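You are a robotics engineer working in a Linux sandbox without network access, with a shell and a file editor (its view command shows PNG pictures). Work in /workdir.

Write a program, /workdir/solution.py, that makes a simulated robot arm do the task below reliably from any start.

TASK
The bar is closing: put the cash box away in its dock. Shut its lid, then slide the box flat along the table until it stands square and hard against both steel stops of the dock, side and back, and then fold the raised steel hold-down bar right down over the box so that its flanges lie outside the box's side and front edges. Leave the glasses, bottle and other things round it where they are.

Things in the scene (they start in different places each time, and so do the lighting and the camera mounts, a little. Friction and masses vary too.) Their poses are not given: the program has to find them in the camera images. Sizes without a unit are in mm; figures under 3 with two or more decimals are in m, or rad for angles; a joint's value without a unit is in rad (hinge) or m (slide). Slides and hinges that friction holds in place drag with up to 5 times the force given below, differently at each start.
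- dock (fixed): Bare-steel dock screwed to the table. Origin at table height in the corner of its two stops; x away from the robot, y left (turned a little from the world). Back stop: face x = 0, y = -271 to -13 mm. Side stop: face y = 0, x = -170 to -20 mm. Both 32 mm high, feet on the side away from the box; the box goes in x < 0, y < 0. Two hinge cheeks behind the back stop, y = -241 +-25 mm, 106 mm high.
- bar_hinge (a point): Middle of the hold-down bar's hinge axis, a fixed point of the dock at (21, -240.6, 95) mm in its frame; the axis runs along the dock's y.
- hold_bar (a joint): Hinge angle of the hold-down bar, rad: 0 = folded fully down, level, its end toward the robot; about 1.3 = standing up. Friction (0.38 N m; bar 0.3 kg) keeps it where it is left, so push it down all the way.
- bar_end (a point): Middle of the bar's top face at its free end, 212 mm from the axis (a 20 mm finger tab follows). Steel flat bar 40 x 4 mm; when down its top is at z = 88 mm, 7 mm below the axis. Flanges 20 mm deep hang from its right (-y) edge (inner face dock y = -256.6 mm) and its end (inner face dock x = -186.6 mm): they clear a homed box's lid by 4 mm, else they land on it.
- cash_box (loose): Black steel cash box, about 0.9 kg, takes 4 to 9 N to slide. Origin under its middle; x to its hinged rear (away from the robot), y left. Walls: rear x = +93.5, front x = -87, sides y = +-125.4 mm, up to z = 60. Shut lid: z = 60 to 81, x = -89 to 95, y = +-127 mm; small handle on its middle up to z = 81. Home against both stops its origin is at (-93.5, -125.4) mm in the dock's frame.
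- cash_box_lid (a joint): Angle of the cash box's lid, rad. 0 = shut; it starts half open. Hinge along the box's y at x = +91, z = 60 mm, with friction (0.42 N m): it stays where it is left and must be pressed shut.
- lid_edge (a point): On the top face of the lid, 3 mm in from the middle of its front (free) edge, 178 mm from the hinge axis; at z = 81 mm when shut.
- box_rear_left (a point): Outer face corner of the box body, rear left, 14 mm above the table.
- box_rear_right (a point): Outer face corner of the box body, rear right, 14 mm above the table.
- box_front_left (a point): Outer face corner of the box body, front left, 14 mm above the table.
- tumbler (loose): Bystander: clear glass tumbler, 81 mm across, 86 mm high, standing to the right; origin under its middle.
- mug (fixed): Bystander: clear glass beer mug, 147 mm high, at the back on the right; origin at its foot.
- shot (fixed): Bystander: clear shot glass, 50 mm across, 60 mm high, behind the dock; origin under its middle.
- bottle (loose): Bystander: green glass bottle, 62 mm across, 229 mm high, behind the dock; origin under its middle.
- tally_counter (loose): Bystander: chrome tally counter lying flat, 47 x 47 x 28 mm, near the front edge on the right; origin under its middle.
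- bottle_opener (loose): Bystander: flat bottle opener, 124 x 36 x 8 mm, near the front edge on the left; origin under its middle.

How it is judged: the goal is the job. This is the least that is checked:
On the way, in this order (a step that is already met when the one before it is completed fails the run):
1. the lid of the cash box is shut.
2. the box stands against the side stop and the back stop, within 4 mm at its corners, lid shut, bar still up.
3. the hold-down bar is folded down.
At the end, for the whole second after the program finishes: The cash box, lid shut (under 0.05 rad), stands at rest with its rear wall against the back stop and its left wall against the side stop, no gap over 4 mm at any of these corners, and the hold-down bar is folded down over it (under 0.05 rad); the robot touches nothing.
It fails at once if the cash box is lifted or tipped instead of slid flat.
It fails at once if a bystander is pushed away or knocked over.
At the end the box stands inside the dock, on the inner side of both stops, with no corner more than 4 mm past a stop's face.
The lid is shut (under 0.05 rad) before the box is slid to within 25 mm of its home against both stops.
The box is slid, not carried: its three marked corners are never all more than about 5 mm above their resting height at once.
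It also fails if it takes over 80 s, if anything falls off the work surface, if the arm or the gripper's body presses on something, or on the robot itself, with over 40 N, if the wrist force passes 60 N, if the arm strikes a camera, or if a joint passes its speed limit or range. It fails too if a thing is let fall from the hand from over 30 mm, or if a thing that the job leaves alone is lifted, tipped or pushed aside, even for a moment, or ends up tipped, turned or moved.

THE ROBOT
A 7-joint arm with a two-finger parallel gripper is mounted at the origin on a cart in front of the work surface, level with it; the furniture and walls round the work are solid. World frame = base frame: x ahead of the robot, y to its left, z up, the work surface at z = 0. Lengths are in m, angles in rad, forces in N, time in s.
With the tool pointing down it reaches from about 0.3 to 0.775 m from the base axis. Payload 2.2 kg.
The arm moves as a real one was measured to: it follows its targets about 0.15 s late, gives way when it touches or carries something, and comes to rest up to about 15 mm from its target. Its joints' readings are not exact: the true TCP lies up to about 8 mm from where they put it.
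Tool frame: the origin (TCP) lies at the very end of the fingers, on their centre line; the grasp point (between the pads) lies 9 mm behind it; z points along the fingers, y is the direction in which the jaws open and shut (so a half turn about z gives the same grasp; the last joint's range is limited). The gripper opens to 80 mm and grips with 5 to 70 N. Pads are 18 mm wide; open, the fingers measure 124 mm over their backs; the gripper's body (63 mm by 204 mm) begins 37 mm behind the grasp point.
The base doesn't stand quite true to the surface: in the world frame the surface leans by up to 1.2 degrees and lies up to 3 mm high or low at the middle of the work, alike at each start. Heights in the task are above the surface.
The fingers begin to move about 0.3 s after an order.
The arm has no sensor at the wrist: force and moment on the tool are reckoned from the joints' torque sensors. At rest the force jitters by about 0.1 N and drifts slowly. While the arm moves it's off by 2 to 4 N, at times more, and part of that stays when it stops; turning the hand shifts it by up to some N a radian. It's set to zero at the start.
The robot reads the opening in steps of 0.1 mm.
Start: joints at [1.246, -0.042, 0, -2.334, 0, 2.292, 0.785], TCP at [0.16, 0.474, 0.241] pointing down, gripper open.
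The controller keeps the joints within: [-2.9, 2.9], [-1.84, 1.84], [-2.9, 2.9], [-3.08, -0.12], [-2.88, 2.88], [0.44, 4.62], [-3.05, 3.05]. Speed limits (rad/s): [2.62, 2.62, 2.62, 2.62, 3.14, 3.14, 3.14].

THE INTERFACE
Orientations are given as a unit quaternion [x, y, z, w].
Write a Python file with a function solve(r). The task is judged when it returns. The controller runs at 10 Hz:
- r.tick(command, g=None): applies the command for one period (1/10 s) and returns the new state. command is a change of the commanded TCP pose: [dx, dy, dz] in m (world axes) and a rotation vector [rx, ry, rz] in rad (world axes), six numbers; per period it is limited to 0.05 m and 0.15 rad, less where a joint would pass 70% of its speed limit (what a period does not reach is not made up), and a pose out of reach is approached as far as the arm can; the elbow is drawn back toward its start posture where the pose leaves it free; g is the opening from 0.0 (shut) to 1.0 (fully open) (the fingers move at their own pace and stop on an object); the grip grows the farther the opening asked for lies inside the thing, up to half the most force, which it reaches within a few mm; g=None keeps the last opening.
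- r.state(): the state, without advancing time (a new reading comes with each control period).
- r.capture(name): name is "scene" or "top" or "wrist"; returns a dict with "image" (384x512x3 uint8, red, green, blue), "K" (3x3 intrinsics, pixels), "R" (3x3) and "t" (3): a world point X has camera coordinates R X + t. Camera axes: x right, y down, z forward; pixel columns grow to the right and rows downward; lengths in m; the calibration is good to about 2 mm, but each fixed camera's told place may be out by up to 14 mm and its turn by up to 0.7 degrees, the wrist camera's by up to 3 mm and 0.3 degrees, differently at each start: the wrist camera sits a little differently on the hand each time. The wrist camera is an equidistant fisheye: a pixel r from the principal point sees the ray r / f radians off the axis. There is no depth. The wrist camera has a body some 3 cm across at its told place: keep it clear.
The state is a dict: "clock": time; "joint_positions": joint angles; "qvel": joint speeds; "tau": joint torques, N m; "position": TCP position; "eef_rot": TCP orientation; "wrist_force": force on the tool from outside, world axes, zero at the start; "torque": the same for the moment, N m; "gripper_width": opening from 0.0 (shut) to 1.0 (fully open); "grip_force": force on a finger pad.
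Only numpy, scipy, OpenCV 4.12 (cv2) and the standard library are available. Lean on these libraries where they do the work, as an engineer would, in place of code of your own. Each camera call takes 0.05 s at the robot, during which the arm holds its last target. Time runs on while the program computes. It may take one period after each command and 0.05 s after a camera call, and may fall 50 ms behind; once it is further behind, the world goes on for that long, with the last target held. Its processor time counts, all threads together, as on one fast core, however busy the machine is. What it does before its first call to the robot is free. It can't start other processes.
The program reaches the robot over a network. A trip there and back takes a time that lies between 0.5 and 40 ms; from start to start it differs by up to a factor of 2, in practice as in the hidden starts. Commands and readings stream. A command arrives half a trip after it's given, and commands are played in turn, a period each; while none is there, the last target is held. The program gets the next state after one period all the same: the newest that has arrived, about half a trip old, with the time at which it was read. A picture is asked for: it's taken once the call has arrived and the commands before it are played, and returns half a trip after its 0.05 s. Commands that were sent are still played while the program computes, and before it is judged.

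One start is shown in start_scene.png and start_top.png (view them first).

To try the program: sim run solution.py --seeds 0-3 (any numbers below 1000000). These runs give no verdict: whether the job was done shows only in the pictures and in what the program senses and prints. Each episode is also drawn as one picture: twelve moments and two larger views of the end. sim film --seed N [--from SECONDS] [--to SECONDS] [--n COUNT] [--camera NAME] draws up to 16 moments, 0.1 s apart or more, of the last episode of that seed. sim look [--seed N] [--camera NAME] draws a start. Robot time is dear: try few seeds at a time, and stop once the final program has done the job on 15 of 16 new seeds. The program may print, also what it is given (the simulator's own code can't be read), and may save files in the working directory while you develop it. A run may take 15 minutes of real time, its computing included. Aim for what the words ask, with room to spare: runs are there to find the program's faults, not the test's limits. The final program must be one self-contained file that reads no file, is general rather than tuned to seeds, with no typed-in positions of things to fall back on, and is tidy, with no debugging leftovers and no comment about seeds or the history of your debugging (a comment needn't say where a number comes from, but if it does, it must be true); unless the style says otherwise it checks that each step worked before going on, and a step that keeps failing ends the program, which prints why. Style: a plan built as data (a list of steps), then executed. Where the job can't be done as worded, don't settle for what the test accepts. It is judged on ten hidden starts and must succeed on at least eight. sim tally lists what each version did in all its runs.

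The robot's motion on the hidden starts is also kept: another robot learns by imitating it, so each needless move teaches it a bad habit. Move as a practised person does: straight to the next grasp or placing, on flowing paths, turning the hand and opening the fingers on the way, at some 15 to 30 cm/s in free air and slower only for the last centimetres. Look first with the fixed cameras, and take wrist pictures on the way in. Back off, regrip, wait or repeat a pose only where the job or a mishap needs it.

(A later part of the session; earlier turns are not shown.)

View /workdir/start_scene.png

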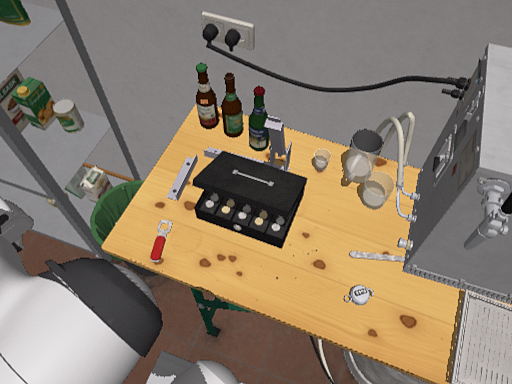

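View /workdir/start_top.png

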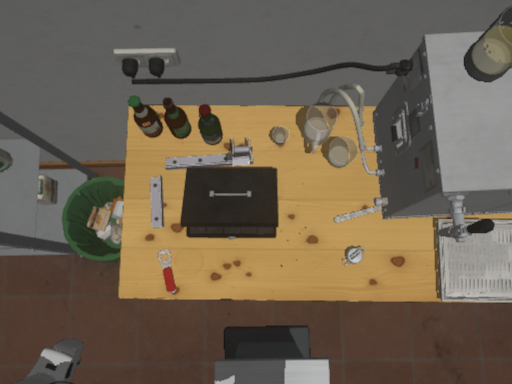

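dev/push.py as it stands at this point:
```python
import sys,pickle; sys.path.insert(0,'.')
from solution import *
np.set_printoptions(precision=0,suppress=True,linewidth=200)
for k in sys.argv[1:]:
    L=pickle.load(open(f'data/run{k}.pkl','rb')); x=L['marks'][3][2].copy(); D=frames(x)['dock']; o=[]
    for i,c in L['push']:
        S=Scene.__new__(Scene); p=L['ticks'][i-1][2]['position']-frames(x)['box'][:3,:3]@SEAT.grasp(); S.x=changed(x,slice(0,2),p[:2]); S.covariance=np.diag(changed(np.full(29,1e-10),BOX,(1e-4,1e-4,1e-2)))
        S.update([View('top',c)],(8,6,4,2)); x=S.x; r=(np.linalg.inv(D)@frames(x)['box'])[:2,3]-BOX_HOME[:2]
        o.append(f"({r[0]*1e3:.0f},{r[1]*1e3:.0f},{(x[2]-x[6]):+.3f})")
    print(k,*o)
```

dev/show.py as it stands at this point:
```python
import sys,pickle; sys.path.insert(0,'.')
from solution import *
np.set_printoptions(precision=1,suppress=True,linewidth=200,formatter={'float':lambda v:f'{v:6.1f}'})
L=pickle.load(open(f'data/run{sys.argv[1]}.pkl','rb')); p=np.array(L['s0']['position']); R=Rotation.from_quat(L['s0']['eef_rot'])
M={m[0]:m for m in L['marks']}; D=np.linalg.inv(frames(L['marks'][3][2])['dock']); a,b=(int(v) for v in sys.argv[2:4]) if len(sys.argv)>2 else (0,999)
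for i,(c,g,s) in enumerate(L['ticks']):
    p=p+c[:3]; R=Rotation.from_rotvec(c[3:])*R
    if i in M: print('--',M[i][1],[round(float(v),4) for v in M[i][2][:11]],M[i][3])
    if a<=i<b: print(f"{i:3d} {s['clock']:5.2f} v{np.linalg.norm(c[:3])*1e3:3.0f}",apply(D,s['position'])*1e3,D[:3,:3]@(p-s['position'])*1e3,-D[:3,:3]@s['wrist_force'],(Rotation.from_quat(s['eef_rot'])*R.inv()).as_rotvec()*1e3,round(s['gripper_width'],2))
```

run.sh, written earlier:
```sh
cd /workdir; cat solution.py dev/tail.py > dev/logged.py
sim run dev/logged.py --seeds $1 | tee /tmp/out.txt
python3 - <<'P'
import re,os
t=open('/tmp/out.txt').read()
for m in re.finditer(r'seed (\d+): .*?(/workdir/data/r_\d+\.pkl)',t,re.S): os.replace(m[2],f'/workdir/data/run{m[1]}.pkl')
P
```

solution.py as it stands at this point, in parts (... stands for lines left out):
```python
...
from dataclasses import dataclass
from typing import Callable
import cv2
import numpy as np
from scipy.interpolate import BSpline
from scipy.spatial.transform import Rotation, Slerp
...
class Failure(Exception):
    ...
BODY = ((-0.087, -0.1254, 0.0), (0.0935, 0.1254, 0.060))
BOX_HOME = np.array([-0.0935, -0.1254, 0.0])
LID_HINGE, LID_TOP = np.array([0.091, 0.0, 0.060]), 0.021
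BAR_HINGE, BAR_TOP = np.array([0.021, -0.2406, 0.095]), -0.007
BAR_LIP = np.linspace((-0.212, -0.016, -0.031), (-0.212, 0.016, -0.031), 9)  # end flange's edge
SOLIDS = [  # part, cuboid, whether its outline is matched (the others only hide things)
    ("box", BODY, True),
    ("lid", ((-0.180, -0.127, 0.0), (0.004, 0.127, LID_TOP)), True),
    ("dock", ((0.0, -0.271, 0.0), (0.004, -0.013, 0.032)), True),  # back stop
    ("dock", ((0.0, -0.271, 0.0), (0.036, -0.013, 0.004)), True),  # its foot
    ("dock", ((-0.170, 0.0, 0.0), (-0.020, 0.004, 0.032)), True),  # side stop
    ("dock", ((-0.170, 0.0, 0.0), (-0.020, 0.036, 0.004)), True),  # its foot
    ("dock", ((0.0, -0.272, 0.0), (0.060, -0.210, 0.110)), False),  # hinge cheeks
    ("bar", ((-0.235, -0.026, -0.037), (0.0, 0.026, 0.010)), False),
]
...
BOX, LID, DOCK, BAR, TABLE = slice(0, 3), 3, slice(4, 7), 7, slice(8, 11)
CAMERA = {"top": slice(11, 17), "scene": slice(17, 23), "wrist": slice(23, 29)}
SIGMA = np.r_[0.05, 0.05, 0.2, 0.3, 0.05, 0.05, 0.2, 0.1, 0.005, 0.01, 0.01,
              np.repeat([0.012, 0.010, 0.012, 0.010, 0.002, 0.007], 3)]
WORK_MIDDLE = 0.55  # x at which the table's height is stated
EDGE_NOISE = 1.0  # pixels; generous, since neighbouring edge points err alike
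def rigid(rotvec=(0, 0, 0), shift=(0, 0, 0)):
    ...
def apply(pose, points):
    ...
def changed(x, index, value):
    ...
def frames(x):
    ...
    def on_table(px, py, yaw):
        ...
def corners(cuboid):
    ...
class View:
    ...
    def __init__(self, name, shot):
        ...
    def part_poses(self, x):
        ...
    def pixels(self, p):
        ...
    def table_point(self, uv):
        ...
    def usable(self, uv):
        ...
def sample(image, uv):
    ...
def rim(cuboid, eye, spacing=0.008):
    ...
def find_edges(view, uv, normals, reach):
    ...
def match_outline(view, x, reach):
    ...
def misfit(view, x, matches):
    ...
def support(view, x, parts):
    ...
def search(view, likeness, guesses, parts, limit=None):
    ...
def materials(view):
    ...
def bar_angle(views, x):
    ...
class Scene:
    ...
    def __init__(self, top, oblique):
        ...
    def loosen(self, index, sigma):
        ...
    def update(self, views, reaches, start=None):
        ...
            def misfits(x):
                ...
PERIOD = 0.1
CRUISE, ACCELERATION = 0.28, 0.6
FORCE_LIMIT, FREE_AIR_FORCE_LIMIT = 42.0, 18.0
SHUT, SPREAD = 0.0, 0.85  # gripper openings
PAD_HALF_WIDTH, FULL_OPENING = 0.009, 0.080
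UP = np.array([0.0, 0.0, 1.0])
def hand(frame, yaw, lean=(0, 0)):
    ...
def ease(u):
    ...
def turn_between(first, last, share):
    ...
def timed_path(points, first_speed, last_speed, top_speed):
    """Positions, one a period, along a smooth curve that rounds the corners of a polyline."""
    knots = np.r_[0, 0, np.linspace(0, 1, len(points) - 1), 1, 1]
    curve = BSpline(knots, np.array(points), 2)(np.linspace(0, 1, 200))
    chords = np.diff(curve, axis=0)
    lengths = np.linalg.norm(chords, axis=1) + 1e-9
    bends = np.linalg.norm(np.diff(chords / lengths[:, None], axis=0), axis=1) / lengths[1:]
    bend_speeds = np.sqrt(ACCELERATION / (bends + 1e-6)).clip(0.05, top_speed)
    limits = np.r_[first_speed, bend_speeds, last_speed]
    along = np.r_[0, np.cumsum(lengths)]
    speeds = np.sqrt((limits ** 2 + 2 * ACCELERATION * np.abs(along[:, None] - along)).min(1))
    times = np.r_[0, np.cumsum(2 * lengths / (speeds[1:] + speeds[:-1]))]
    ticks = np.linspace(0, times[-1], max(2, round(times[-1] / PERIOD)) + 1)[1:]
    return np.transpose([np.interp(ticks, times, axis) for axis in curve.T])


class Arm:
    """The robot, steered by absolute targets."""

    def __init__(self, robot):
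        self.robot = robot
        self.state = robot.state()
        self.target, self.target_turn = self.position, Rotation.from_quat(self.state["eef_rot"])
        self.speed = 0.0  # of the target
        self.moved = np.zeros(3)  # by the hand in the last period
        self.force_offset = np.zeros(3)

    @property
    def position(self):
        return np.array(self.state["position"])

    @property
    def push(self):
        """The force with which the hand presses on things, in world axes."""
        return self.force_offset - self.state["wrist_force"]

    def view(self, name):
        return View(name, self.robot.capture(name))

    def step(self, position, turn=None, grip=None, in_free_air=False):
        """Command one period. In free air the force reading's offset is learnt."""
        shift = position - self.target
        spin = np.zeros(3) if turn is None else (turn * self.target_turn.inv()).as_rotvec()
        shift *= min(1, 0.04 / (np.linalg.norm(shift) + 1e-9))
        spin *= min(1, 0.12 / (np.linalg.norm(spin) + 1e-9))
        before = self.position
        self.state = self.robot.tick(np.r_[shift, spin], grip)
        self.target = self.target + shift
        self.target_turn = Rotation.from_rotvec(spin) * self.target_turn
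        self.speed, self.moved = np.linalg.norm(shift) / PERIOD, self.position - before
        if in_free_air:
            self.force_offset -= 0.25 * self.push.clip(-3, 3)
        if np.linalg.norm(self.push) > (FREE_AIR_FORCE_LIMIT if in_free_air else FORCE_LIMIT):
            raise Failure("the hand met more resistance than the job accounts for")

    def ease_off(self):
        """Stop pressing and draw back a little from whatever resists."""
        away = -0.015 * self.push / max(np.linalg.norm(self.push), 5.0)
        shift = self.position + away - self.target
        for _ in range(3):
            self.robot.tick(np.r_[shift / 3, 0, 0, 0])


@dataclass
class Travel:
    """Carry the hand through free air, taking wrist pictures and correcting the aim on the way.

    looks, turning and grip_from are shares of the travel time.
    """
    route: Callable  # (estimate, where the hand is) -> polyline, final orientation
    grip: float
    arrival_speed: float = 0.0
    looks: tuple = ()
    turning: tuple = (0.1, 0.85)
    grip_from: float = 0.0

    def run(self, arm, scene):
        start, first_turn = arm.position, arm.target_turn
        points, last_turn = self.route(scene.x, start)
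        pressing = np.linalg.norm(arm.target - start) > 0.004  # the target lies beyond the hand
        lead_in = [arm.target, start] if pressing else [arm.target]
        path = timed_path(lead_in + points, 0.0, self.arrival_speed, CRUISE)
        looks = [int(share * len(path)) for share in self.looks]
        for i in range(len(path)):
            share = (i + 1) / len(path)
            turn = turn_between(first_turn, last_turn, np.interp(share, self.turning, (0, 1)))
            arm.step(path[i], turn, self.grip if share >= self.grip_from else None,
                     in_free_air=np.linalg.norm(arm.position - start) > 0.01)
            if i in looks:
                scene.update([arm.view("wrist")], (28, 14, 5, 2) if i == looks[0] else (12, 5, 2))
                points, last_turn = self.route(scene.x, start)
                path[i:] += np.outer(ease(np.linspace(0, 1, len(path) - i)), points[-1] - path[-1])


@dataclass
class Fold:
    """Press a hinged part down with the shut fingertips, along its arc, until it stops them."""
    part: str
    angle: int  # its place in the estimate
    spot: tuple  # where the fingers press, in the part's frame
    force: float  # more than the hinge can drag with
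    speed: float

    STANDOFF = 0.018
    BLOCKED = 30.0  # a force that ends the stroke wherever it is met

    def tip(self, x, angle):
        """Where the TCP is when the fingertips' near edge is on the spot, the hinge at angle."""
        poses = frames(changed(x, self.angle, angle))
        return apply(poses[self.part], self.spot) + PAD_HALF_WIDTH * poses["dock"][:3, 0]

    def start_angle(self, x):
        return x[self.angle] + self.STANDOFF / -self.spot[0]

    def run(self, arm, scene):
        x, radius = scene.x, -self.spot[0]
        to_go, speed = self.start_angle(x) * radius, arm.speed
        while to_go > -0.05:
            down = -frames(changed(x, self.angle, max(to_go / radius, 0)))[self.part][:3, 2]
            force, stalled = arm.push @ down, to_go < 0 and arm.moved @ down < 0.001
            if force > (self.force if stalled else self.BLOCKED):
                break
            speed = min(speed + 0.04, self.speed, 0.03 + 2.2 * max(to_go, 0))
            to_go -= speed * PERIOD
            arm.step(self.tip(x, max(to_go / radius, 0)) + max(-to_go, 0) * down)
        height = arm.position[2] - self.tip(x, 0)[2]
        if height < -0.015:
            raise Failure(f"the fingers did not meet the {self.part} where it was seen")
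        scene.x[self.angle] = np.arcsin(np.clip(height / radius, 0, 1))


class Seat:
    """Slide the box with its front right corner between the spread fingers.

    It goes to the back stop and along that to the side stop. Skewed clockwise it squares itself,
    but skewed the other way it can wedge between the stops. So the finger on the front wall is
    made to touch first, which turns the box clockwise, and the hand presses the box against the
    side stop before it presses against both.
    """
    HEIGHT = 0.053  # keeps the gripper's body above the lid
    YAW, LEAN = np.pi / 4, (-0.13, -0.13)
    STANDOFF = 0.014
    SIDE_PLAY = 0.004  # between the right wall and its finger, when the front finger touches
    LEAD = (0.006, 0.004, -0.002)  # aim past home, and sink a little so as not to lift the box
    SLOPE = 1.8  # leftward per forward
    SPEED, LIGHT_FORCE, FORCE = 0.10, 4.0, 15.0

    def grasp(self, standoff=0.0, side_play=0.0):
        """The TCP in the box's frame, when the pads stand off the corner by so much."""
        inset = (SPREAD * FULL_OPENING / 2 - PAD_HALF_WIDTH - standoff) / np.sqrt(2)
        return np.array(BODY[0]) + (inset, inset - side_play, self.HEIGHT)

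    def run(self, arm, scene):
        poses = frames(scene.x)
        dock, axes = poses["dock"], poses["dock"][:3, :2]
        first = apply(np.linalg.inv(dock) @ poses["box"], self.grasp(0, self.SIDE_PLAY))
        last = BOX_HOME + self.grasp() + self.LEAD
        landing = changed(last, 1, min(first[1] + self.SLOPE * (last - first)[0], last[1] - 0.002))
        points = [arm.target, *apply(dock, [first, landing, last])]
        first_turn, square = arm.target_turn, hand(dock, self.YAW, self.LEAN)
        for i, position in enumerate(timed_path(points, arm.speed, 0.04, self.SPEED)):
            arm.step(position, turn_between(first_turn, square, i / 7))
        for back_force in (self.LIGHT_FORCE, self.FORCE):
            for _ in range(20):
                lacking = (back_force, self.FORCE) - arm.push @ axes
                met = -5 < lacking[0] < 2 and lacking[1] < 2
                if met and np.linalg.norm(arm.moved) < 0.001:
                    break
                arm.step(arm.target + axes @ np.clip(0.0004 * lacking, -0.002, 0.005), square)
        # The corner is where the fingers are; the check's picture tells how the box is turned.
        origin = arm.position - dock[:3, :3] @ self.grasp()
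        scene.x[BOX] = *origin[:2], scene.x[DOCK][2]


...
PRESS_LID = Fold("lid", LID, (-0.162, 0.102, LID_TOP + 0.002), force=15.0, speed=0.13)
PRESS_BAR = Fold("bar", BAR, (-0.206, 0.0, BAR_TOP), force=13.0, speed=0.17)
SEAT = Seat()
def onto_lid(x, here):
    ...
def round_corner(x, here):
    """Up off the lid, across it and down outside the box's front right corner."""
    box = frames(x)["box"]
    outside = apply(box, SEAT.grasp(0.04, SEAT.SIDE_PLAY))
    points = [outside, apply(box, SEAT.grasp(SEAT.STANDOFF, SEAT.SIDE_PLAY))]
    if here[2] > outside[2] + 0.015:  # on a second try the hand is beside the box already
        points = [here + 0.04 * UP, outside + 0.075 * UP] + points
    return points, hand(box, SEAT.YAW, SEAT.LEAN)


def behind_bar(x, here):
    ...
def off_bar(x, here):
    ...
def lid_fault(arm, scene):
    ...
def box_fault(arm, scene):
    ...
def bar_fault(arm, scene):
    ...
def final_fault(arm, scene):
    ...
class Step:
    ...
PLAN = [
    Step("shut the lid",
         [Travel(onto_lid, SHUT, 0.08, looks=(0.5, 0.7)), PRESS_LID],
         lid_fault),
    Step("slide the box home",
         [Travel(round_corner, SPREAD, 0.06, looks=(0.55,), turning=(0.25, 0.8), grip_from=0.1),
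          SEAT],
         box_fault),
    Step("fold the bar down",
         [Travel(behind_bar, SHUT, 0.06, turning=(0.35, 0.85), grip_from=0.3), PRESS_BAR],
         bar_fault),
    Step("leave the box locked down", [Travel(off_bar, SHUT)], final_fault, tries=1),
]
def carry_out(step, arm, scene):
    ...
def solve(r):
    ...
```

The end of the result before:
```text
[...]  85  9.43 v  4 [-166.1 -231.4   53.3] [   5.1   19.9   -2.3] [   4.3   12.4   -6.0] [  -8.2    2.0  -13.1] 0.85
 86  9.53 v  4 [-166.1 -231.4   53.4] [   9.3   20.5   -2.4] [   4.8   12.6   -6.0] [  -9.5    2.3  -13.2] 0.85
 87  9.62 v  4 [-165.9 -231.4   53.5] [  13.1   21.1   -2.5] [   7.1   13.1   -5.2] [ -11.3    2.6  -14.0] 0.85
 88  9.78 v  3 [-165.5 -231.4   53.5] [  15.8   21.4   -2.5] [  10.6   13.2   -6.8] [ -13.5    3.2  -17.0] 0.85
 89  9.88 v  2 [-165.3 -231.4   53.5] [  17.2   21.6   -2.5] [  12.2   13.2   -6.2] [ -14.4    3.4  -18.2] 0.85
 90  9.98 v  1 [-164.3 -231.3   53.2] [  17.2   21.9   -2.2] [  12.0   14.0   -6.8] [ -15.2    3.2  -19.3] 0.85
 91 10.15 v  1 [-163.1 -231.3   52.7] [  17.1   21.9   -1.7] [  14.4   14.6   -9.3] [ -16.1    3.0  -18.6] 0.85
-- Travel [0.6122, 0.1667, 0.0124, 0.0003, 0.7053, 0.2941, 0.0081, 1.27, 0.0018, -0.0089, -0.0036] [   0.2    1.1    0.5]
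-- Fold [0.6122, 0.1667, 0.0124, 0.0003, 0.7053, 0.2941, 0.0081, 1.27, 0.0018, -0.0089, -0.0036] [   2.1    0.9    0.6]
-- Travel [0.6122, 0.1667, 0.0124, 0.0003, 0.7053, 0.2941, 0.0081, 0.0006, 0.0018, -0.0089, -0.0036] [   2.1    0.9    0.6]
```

```bash
cd /workdir; python3 - <<'E'
s=open('solution.py').read()
def rep(a,b):
    global s
    assert s.count(a)==1,a
    s=s.replace(a,b)
rep('''So the finger on the front wall is
    made to touch first, which turns the box clockwise, and the hand presses the box against the
    side stop before it presses against both.''','''So the fingers reach farther along
    the front wall than along the right one, which tends to turn the box clockwise, and the hand
    presses the box against the side stop before it presses against both.''')
rep("np.pi / 4, (-0.13, -0.13)","np.pi / 6, (-0.16, -0.09)")
rep("    SIDE_PLAY = 0.004  # between the right wall and its finger, when the front finger touches\n","")
rep("standoff=0.0, side_play=0.0","standoff=0.0")
rep('''        inset = (SPREAD * FULL_OPENING / 2 - PAD_HALF_WIDTH - standoff) / np.sqrt(2)
        return np.array(BODY[0]) + (inset, inset - side_play, self.HEIGHT)''','''        ahead = np.array([np.cos(self.YAW), np.sin(self.YAW)])
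        inset = SPREAD * FULL_OPENING / 2 * ahead[::-1] - PAD_HALF_WIDTH * ahead
        return BODY[0] + np.r_[inset - standoff / np.sqrt(2), self.HEIGHT]''')
rep("self.grasp(0, self.SIDE_PLAY)","self.grasp()")
s=s.replace(", SEAT.SIDE_PLAY","")
rep("SLOPE = 1.8 ","SLOPE = 1.6 ")
open('solution.py','w').write(s)
E
awk 'length>100' solution.py; OMP_NUM_THREADS=1 python3 dev/clear.py | tail -n +11;  bash dev/run.sh 101; bash dev/run.sh 20-22; python3 dev/push.py 101 20 21 22; python3 dev/ana.py 101 20 21 22;python3 dev/show.py 22 58 84
```

```text
('3 to corner', 'body', 'box') 17 (17, 18, -0.035, -0.055, 0.12, 0.42, 1.2)
('3 to corner', 'fing', 'box') 8 (17, 18, -0.035, -0.19, -0.12, 0.78, 1.2)
('4 home', 'body', 'box') 15 (0, 1, -0.035, -0.055, -0.12, 0.42, 1.2)
('4 home', 'fing', 'box') -1 (0, 1, -0.035, -0.055, -0.12, 0.42, 1.2)
('5 to bar', 'body', 'bar') 22 (20, 21, -0.035, -0.055, -0.12, 0.42, 1.45)
('5 to bar', 'cam', 'bar') 33 (5, 20, -0.035, -0.055, -0.12, 0.42, 1.2)
('5 to bar', 'fing', 'bar') 16 (17, 21, -0.035, -0.055, -0.12, 0.42, 1.45)
('5 to bar', 'fing', 'box') 10 (0, 20, -0.035, -0.055, -0.12, 0.42, 1.2)
('6 bar', 'body', 'bar') 21 (1, 12, -0.035, -0.055, -0.12, 0.42, 1.45)
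('6 bar', 'fing', 'bar') 0 (4, 12, -0.035, -0.055, -0.12, 0.42, 1.2)
('6 bar', 'fing', 'box') 7 (11, 12, -0.035, -0.055, -0.12, 0.42, 1.2)
seed 101: ran (16.85 s, 0.09 s of it while the program computed)
  peaks (forces smoothed over 0.04 s; joint_speed as a share of its limit): {'wrist_N': 21.99, 'joint_speed': 0.47}
  printed:
    lid_fault lid 0.004 bar 1.270 [44.5 37.8 77.4 72.6] [44.5 37.8 77.4 72.6] [  3.    1.  -16.3] [[123, 124, 101, 85], [87, 89], [73, 102]]
    box_fault lid 0.001 bar 1.270 [ 0.3  0.3 -1.7 -1.7] [0.7 1.  1.1 1.4] [14.2 13.8 -6.5] [[44, 0], [46, 48]]
    bar_fault lid 0.000 bar 0.001 [0.7 1.  1.1 1.4] [0.7 1.  1.1 1.4] [  2.4   1.2 -15.3] []
    final_fault lid 0.000 bar 0.001 [0.7 1.  1.1 1.4] [0.7 1.  1.1 1.4] [-0.2 -0.6 -1. ] []
    Done: the cash box is shut, home in its dock and under the bar.
    /workdir/data/r_59086826.pkl
seed 101 drawn, picture: /workdir/pics/film_43_101.png
1 run
seed 20: ran (17.78 s, 0.12 s of it while the program computed)
  peaks (forces smoothed over 0.04 s; joint_speed as a share of its limit): {'wrist_N': 23.16, 'joint_speed': 0.48}
  printed:
    lid_fault lid 0.000 bar 1.320 [ 28.5  52.3 160.5 177.7] [ 28.5  52.3 160.5 177.7] [  3.6   1.8 -15.7] [[129, 147, 133, 123], [53, 126], [56, 127]]
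    box_fault lid -0.001 bar 1.320 [3.7 3.7 0.2 0.2] [1.2 0.4 1.3 0.7] [13.7 13.9 -7.3] [[40, 0], [47, 48]]
    bar_fault lid -0.001 bar 0.000 [1.2 0.4 1.3 0.7] [1.2 0.4 1.3 0.7] [  2.6   1.2 -13.1] []
    final_fault lid -0.001 bar 0.000 [1.2 0.4 1.3 0.7] [1.2 0.4 1.3 0.7] [ 0.   1.7 -0.8] []
    Done: the cash box is shut, home in its dock and under the bar.
    /workdir/data/r_53142794.pkl
seed 21: ran (16.5 s, 0.11 s of it while the program computed)
  peaks (forces smoothed over 0.04 s; joint_speed as a share of its limit): {'wrist_N': 23.78, 'joint_speed': 0.47}
  printed:
    lid_fault lid 0.002 bar 1.365 [45.3 26.1 75.9 62.1] [45.3 26.1 75.9 62.1] [  2.8   1.9 -17.7] [[112, 111, 97, 82], [89, 86], [72, 100]]
    box_fault lid 0.000 bar 1.365 [-0.7 -0.7  1.1  1.1] [0.4 0.2 1.2 1.1] [ 14.3  13.7 -10.7] [[41, 3], [63, 48]]
    bar_fault lid 0.000 bar 0.000 [0.4 0.2 1.2 1.1] [0.4 0.2 1.2 1.1] [  0.6   1.  -15.2] []
    final_fault lid 0.000 bar 0.000 [0.4 0.2 1.2 1.1] [0.4 0.2 1.2 1.1] [ 0.2  0.1 -0.7] []
    Done: the cash box is shut, home in its dock and under the bar.
    /workdir/data/r_55803395.pkl
seed 22: ran (16.14 s, 0.07 s of it while the program computed)
  peaks (forces smoothed over 0.04 s; joint_speed as a share of its limit): {'wrist_N': 21.28, 'joint_speed': 0.49}
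  printed:
    lid_fault lid 0.009 bar 1.340 [30.8 47.5 61.6 73.6] [30.8 47.5 61.6 73.6] [  2.8   1.4 -16.9] [[123, 149, 109, 99], [79, 86], [73, 98]]
    box_fault lid 0.001 bar 1.340 [ 2.4  2.4 -1.5 -1.5] [0.9 0.5 1.2 0.9] [14.5 14.1 -4.2] [[44, 1], [47, 49]]
    bar_fault lid 0.001 bar 0.007 [0.9 0.5 1.2 0.9] [0.9 0.5 1.2 0.9] [  2.6   0.  -13.3] []
    final_fault lid 0.001 bar 0.007 [0.9 0.5 1.2 0.9] [0.9 0.5 1.2 0.9] [ 1.1  1.4 -0.1] []
    Done: the cash box is shut, home in its dock and under the bar.
    /workdir/data/r_57409686.pkl
seed 20 drawn, picture: /workdir/pics/film_46_20.png
seed 21 drawn, picture: /workdir/pics/film_46_21.png
seed 22 drawn, picture: /workdir/pics/film_46_22.png
3 run
101 (-43,-72,+0.013) (-31,-50,+0.031) (-17,-24,+0.054) (-7,-6,+0.052) (-3,-2,+0.016) (-1,-1,+0.002) (-1,-1,+0.003)
20 (-41,-165,+0.131) (-31,-144,+0.150) (-14,-120,+0.100) (-4,-95,+0.066) (-2,-75,+0.021) (-1,-43,-0.002) (-1,-13,-0.002) (-1,-1,-0.003) (-1,-1,-0.002) (-1,-1,-0.003)
21 (-37,-65,-0.041) (-23,-42,-0.024) (-7,-16,+0.006) (-0,-1,-0.000) (-0,-1,-0.001) (-0,-1,-0.001)
22 (-39,-65,+0.084) (-28,-40,+0.104) (-15,-13,+0.122) (-2,-2,+0.015) (-1,-1,-0.001) (-1,-1,-0.001) (-1,-1,-0.000)
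101 toLid:fing-box=27 toCorner:body-box=29 toCorner:fing-box=15 toBar:fing-bar=19
   box shift [-3.4  3.4 34.7] seat z 51.7 53.9 fz -7.5 2.5 bar r 198.0 206.0 y 2.0 ticks [24 19 21 23 26 26  7]
20 toLid:fing-box=25 toCorner:body-box=28 toCorner:fing-box=14 toBar:fing-bar=17
   box shift [-4.6  0.9 25.7] seat z 50.8 53.1 fz -9.5 0.1 bar r 198.0 207.0 y 1.0 ticks [24 18 21 31 26 26  7]
21 toLid:fing-box=29 toCorner:fing-box=17 toBar:fing-bar=16
   box shift [-2.2  2.9 30.6] seat z 52.0 54.2 fz -11.4 1.7 bar r 198.0 206.0 y 2.0 ticks [23 20 21 19 26 27  7]
22 toCorner:body-box=28 toCorner:fing-box=14 toBar:fing-bar=17
   box shift [-1.8  1.5 14.3] seat z 51.8 53.8 fz -4.7 1.1 bar r 198.0 206.0 y 1.0 ticks [22 15 21 22 26 26  7]
-- Travel [0.5585, 0.0929, 0.0859, 0.4711, 0.6873, 0.2882, 0.0213, 1.34, -0.0027, -0.0035, 0.0036] [   0.0    0.0    0.0]
-- Fold [0.5652, 0.0873, 0.0846, 0.4712, 0.6942, 0.2826, 0.0181, 1.34, 0.0002, -0.0058, -0.0038] [  -0.2   -0.8    0.9]
-- Travel [0.5652, 0.0873, 0.0846, 0.0, 0.6942, 0.2826, 0.0181, 1.34, 0.0002, -0.0058, -0.0038] [  -0.2   -0.8    0.9]
-- Seat [0.5634, 0.0888, 0.0989, 0.0006, 0.694, 0.2823, 0.0177, 1.34, 0.0004, -0.0068, -0.0033] [  -1.1    0.0    0.5]
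 58  6.26 v 10 [-222.4 -309.6   54.7] [  16.2    9.4   -1.8] [   1.0   -0.5   -0.2] [   0.9   16.2   14.9] 0.85
 59  6.36 v 10 [-214.4 -303.6   53.0] [  14.0   11.7   -0.2] [   0.3   -0.7    0.0] [   4.2   11.3   25.7] 0.85
 60  6.46 v 10 [-207.6 -297.3   53.7] [  13.0   14.0   -1.2] [   0.8    1.7   -0.3] [   8.8    5.9   32.6] 0.85
 61  6.62 v 10 [-200.9 -287.2   53.7] [  11.9   12.5   -1.4] [   1.2    2.6   -0.3] [  10.0    6.3   34.9] 0.85
 62  6.72 v 10 [-197.3 -281.0   53.8] [  13.7   15.0   -1.8] [   2.4    1.9    0.8] [  11.0    6.5   42.8] 0.85
 63  6.82 v 10 [-192.9 -273.1   53.8] [  14.5   15.9   -2.1] [  -0.0    3.0    1.1] [  12.2    7.3   44.7] 0.85
 64  6.98 v 10 [-184.6 -257.3   53.5] [  11.1    9.2   -2.1] [   0.9   -0.3   -1.0] [  15.3    7.1   34.5] 0.85
 65  7.08 v 10 [-181.1 -252.0   53.6] [  11.8   13.2   -2.4] [   2.6    1.8    0.1] [  15.1    6.4   29.3] 0.85
 66  7.18 v 10 [-177.6 -245.8   53.5] [  11.4   16.8   -2.5] [   2.8    2.5   -0.4] [  13.9    6.2   21.2] 0.85
 67  7.35 v  7 [-175.3 -234.8   53.0] [  10.0   13.0   -2.0] [   5.2    4.9   -0.8] [  11.6    9.3    9.8] 0.85
 68  7.45 v  4 [-174.6 -230.9   52.6] [   9.2   13.1   -1.6] [   6.1    5.5   -0.8] [  10.8   10.5    6.5] 0.85
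 69  7.55 v  4 [-174.4 -227.5   52.5] [   8.7   13.4   -1.5] [   7.2    6.8   -1.4] [   9.7   12.1    3.6] 0.85
 70  7.72 v  3 [-174.5 -225.0   52.5] [   7.9   14.2   -1.5] [   7.8    7.9   -1.6] [   7.5   14.0   -2.4] 0.85
 71  7.82 v  3 [-174.4 -224.8   52.5] [   6.8   16.8   -1.5] [   8.3   10.2   -2.3] [   6.6   14.6   -4.8] 0.85
 72  7.92 v  2 [-174.4 -224.5   52.4] [   5.5   18.4   -1.4] [   8.9   12.3   -3.2] [   5.3   15.5   -8.7] 0.85
 73  8.08 v  2 [-174.3 -224.3   52.4] [   3.9   19.3   -1.4] [   7.7   13.2   -2.9] [   2.8   15.9  -13.3] 0.85
 74  8.18 v  3 [-174.4 -224.3   52.3] [   7.3   20.0   -1.3] [   7.0   13.7   -2.3] [   1.1   15.1  -13.7] 0.85
 75  8.28 v  4 [-174.2 -224.2   52.3] [  10.8   20.4   -1.3] [   8.3   14.8   -3.2] [  -0.7   15.0  -15.1] 0.85
 76  8.45 v  3 [-174.1 -224.2   52.3] [  13.8   20.5   -1.3] [  10.2   14.4   -3.1] [  -3.7   16.0  -17.5] 0.85
 77  8.55 v  2 [-174.0 -224.3   52.3] [  16.1   20.8   -1.3] [  11.6   14.0   -3.0] [  -5.2   16.3  -17.8] 0.85
 78  8.65 v  2 [-173.8 -224.3   52.3] [  17.7   21.2   -1.3] [  13.7   14.2   -3.9] [  -7.0   16.6  -18.9] 0.85
 79  8.82 v  1 [-173.7 -224.3   52.2] [  18.5   21.5   -1.2] [  15.8   13.8   -4.6] [  -9.4   17.4  -21.3] 0.85
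-- Travel [0.6021, 0.1544, 0.0162, 0.0008, 0.6941, 0.2825, 0.0177, 1.34, 0.0004, -0.0066, -0.0033] [  -1.1    0.0    0.5]
 80  8.98 v  3 [-173.6 -224.4   52.2] [  16.4   19.2   -1.0] [  15.6   13.4   -4.4] [ -11.0   17.8  -22.3] 0.85
 81  9.08 v  9 [-173.5 -224.5   52.1] [  10.2   12.6   -0.2] [  13.3   11.6   -4.0] [ -11.4   17.9  -20.9] 0.85
 82  9.18 v 15 [-173.5 -224.8   52.0] [  -0.4    2.2    1.9] [   9.0    6.9   -3.8] [  -9.1   18.4  -20.6] 0.85
 83  9.28 v 16 [-173.5 -225.4   51.8] [ -12.0   -7.3    5.6] [   2.3    1.0   -1.8] [  -3.3   18.6  -23.0] 0.85
-- Fold [0.6021, 0.1544, 0.0162, 0.0008, 0.6941, 0.2825, 0.0177, 1.34, 0.0004, -0.0066, -0.0033] [   0.2    1.5    0.8]
-- Travel [0.6021, 0.1544, 0.0162, 0.0008, 0.6941, 0.2825, 0.0177, 0.007, 0.0004, -0.0066, -0.0033] [   0.2    1.5    0.8]
```

```bash
cd /workdir; python3 - <<'E'
s=open('solution.py').read()
a='''which tends to turn the box clockwise, and the hand
    presses the box against the side stop before it presses against both.'''
assert a in s
s=s.replace(a,'''which lessens that skew, and the hand presses the
    box against the side stop before it presses against both.''')
open('solution.py','w').write(s)
E
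awk 'length>100' solution.py; md5sum solution.py; sim run solution.py --seeds 200-207 | grep -v drawn
```

```text
22e4bcc3607dee95cf503c706dc79b20  solution.py
seed 200: ran (16.02 s, 0.1 s of it while the program computed)
  peaks (forces smoothed over 0.04 s; joint_speed as a share of its limit): {'wrist_N': 26.54, 'joint_speed': 0.57}
  printed:
    Done: the cash box is shut, home in its dock and under the bar.
seed 201: ran (16.85 s, 0.12 s of it while the program computed)
  peaks (forces smoothed over 0.04 s; joint_speed as a share of its limit): {'wrist_N': 21.16, 'joint_speed': 0.54}
  printed:
    Done: the cash box is shut, home in its dock and under the bar.
seed 202: ran (16.43 s, 0.11 s of it while the program computed)
  peaks (forces smoothed over 0.04 s; joint_speed as a share of its limit): {'wrist_N': 20.76, 'joint_speed': 0.52}
  printed:
    Done: the cash box is shut, home in its dock and under the bar.
seed 203: ran (16.07 s, 0.07 s of it while the program computed)
  peaks (forces smoothed over 0.04 s; joint_speed as a share of its limit): {'wrist_N': 22.52, 'joint_speed': 0.49}
  printed:
    Done: the cash box is shut, home in its dock and under the bar.
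seed 204: ran (17.22 s, 0.12 s of it while the program computed)
  peaks (forces smoothed over 0.04 s; joint_speed as a share of its limit): {'wrist_N': 26.26, 'joint_speed': 0.68}
  printed:
    Done: the cash box is shut, home in its dock and under the bar.
seed 205: ran (17.02 s, 0.11 s of it while the program computed)
  peaks (forces smoothed over 0.04 s; joint_speed as a share of its limit): {'wrist_N': 22.26, 'joint_speed': 0.56}
  printed:
    Done: the cash box is shut, home in its dock and under the bar.
seed 206: ran (17.29 s, 0.07 s of it while the program computed)
  peaks (forces smoothed over 0.04 s; joint_speed as a share of its limit): {'wrist_N': 22.67, 'joint_speed': 0.49}
  printed:
    Done: the cash box is shut, home in its dock and under the bar.
seed 207: ran (16.7 s, 0.09 s of it while the program computed)
  peaks (forces smoothed over 0.04 s; joint_speed as a share of its limit): {'wrist_N': 20.16, 'joint_speed': 0.51}
  printed:
    Done: the cash box is shut, home in its dock and under the bar.
8 run
```

```bash
cd /workdir; sim run solution.py --seeds 208-215 | grep -v drawn; python3 - <<'E'
import cv2,glob,numpy as np
T=[];W=[]
for k in range(200,216):
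    im=cv2.imread(sorted(glob.glob(f'pics/film_*_{k}.png'))[-1])
    t=cv2.resize(im[780:1010,740:1060],None,fx=1.5,fy=1.5,interpolation=cv2.INTER_CUBIC); cv2.putText(t,str(k),(5,20),0,.7,(255,255,255),2); T.append(t)
    W.append(cv2.resize(im[675:1040,0:500],None,fx=.8,fy=.8))
for n,A in (('t',T),('w',W)): cv2.imwrite(f'/tmp/{n}.png',np.vstack([np.hstack(A[i:i+4]) for i in range(0,16,4)]))
E
sim tally
```

View /tmp/t.png

View /tmp/w.png

```text
seed 208: ran (15.82 s, 0.11 s of it while the program computed)
  peaks (forces smoothed over 0.04 s; joint_speed as a share of its limit): {'wrist_N': 23.51, 'joint_speed': 0.47}
  printed:
    Done: the cash box is shut, home in its dock and under the bar.
seed 209: ran (15.92 s, 0.11 s of it while the program computed)
  peaks (forces smoothed over 0.04 s; joint_speed as a share of its limit): {'wrist_N': 23.66, 'joint_speed': 0.49}
  printed:
    Done: the cash box is shut, home in its dock and under the bar.
seed 210: ran (16.72 s, 0.09 s of it while the program computed)
  peaks (forces smoothed over 0.04 s; joint_speed as a share of its limit): {'wrist_N': 22.64, 'joint_speed': 0.51}
  printed:
    Done: the cash box is shut, home in its dock and under the bar.
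seed 211: ran (16.04 s, 0.22 s of it while the program computed)
  peaks (forces smoothed over 0.04 s; joint_speed as a share of its limit): {'wrist_N': 24.3, 'joint_speed': 0.49}
  printed:
    Done: the cash box is shut, home in its dock and under the bar.
seed 212: ran (17.1 s, 0.09 s of it while the program computed)
  peaks (forces smoothed over 0.04 s; joint_speed as a share of its limit): {'wrist_N': 22.07, 'joint_speed': 0.52}
  printed:
    Done: the cash box is shut, home in its dock and under the bar.
seed 213: ran (15.53 s, 0.11 s of it while the program computed)
  peaks (forces smoothed over 0.04 s; joint_speed as a share of its limit): {'wrist_N': 26.1, 'joint_speed': 0.46}
  printed:
    Done: the cash box is shut, home in its dock and under the bar.
seed 214: ran (16.32 s, 0.12 s of it while the program computed)
  peaks (forces smoothed over 0.04 s; joint_speed as a share of its limit): {'wrist_N': 23.19, 'joint_speed': 0.5}
  printed:
    Done: the cash box is shut, home in its dock and under the bar.
seed 215: ran (17.45 s, 0.1 s of it while the program computed)
  peaks (forces smoothed over 0.04 s; joint_speed as a share of its limit): {'wrist_N': 23.14, 'joint_speed': 0.5}
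  printed:
    Done: the cash box is shut, home in its dock and under the bar.
8 run
versions 1-2: 10 runs
version 3, dev/logged.py: 1 runs, on seeds 1; peak wrist force 27 N, highest fall 0 mm, largest shift of a thing to be left alone 0 mm
version 4, dev/logged.py: 6 runs, on seeds 2-7; peak wrist force 0 N, highest fall 0 mm, largest shift of a thing to be left alone 0 mm
version 5, dev/logged.py: 5 runs, on seeds 2-6; peak wrist force 27 N, highest fall 0 mm, largest shift of a thing to be left alone 0 mm
version 6, dev/injected.py: 1 runs, on seeds 7; peak wrist force 23 N, highest fall 0 mm, largest shift of a thing to be left alone 0 mm
version 7, dev/logged.py: 3 runs, on seeds 20-22; peak wrist force 28 N, highest fall 0 mm, largest shift of a thing to be left alone 0 mm
version 8, dev/logged.py: 2 runs, on seeds 20-21; peak wrist force 25 N, highest fall 0 mm, largest shift of a thing to be left alone 0 mm
version 9, solution.py: 8 runs, on seeds 100-107; peak wrist force 61 N, highest fall 0 mm, largest shift of a thing to be left alone 0 mm
version 10, dev/short.py: 1 runs, on seeds 106; peak wrist force 7 N, highest fall 0 mm, largest shift of a thing to be left alone 0 mm
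version 11, dev/logged.py: 2 runs, on seeds 101,106; peak wrist force 23 N, highest fall 0 mm, largest shift of a thing to be left alone 0 mm
version 12, dev/logged.py: 3 runs, on seeds 21-22,101; peak wrist force 23 N, highest fall 0 mm, largest shift of a thing to be left alone 0 mm
version 13, dev/logged.py: 4 runs, on seeds 20-22,101; peak wrist force 24 N, highest fall 0 mm, largest shift of a thing to be left alone 0 mm
version 14, solution.py as it stands: 16 runs, on seeds 200-215; peak wrist force 26 N, highest fall 0 mm, largest shift of a thing to be left alone 0 mm
```

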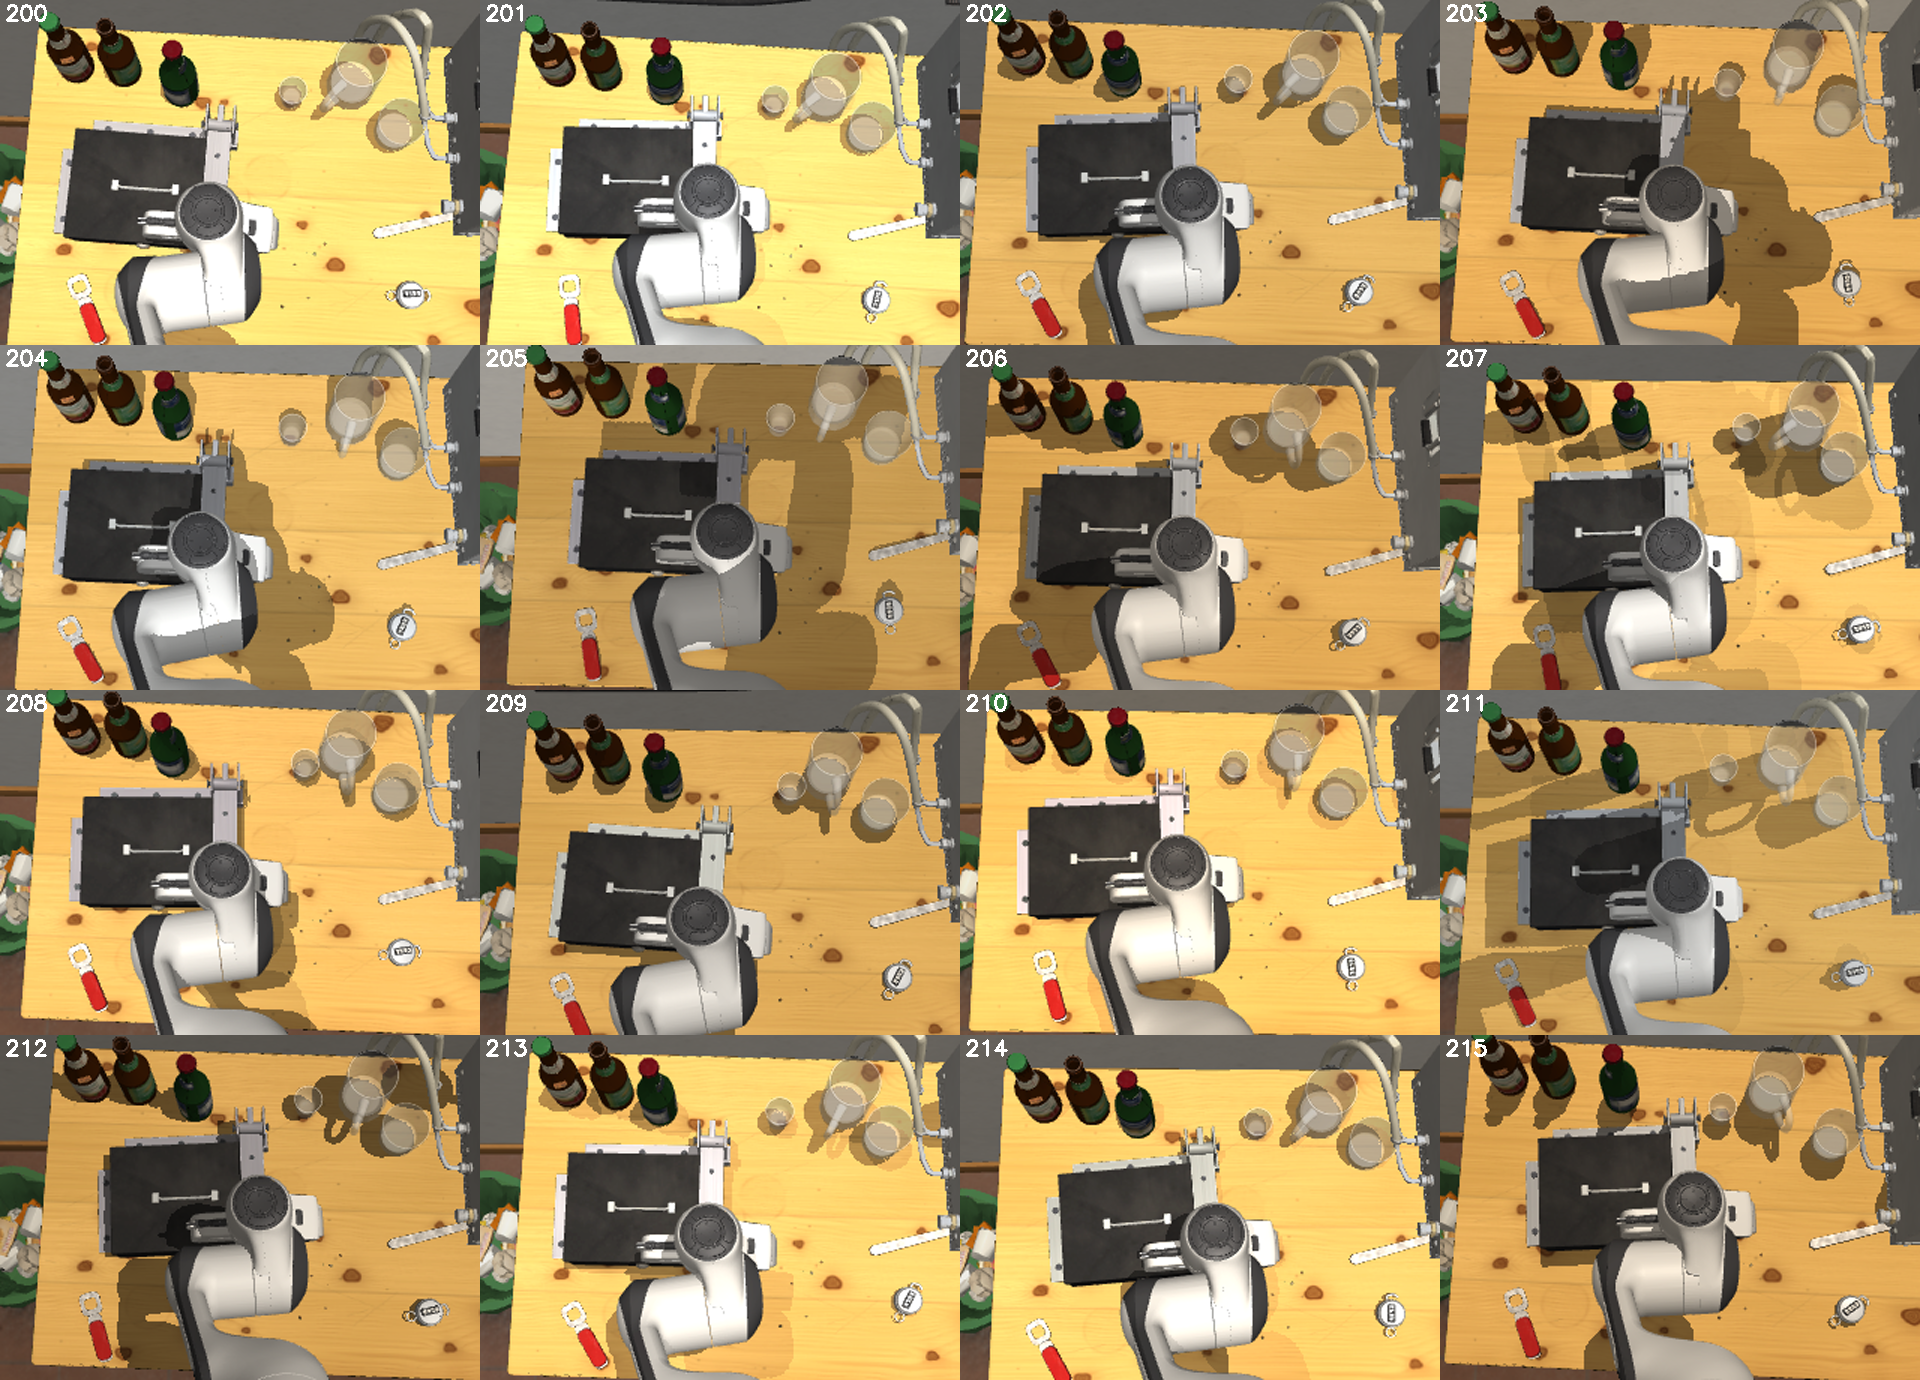

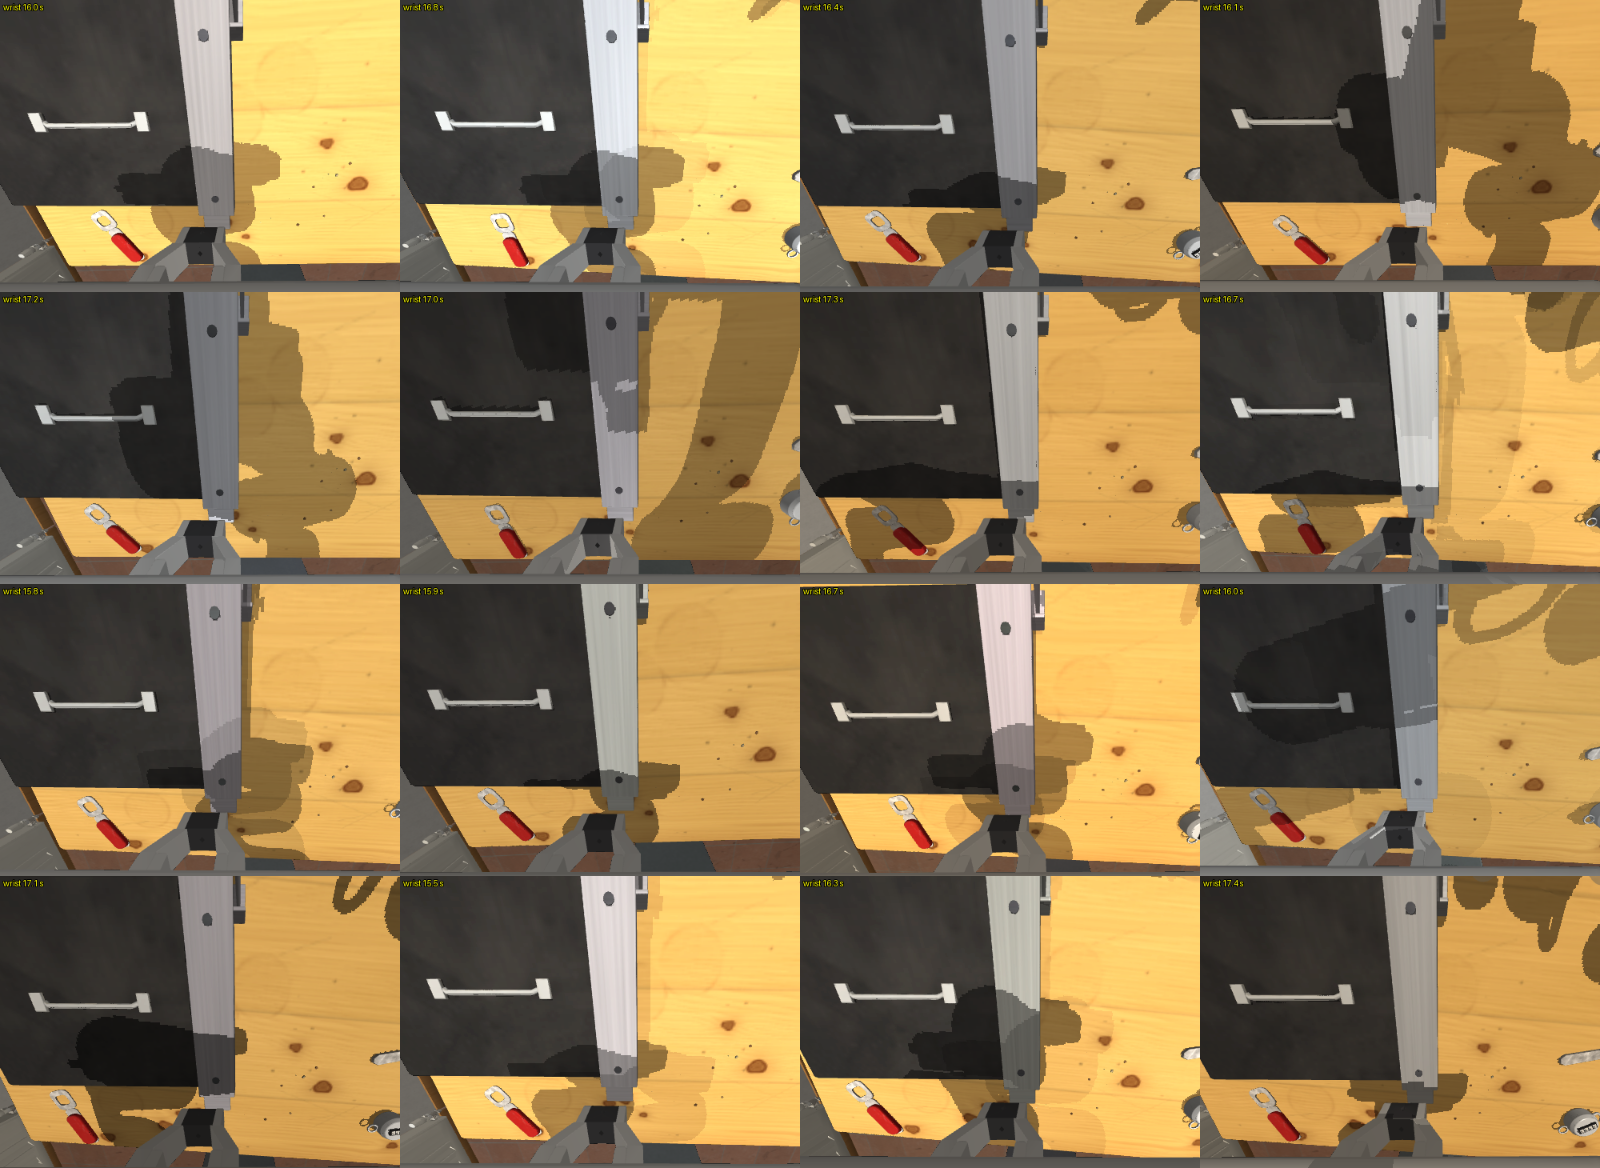

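```bash
cd /workdir; md5sum solution.py; grep -nE "print|open\(|seed|import" solution.py; wc -l solution.py; rm -rf __pycache__ dev/__pycache__
```

```text
22e4bcc3607dee95cf503c706dc79b20  solution.py
6:from dataclasses import dataclass
7:from typing import Callable
9:import cv2
10:import numpy as np
11:from scipy.interpolate import BSpline
12:from scipy.spatial.transform import Rotation, Slerp
633:        print(f"Try {attempt} to {step.name}: {fault}.")
643:        print("Done: the cash box is shut, home in its dock and under the bar.")
646:        print(f"Stopped: {failure}.")
646 solution.py
```

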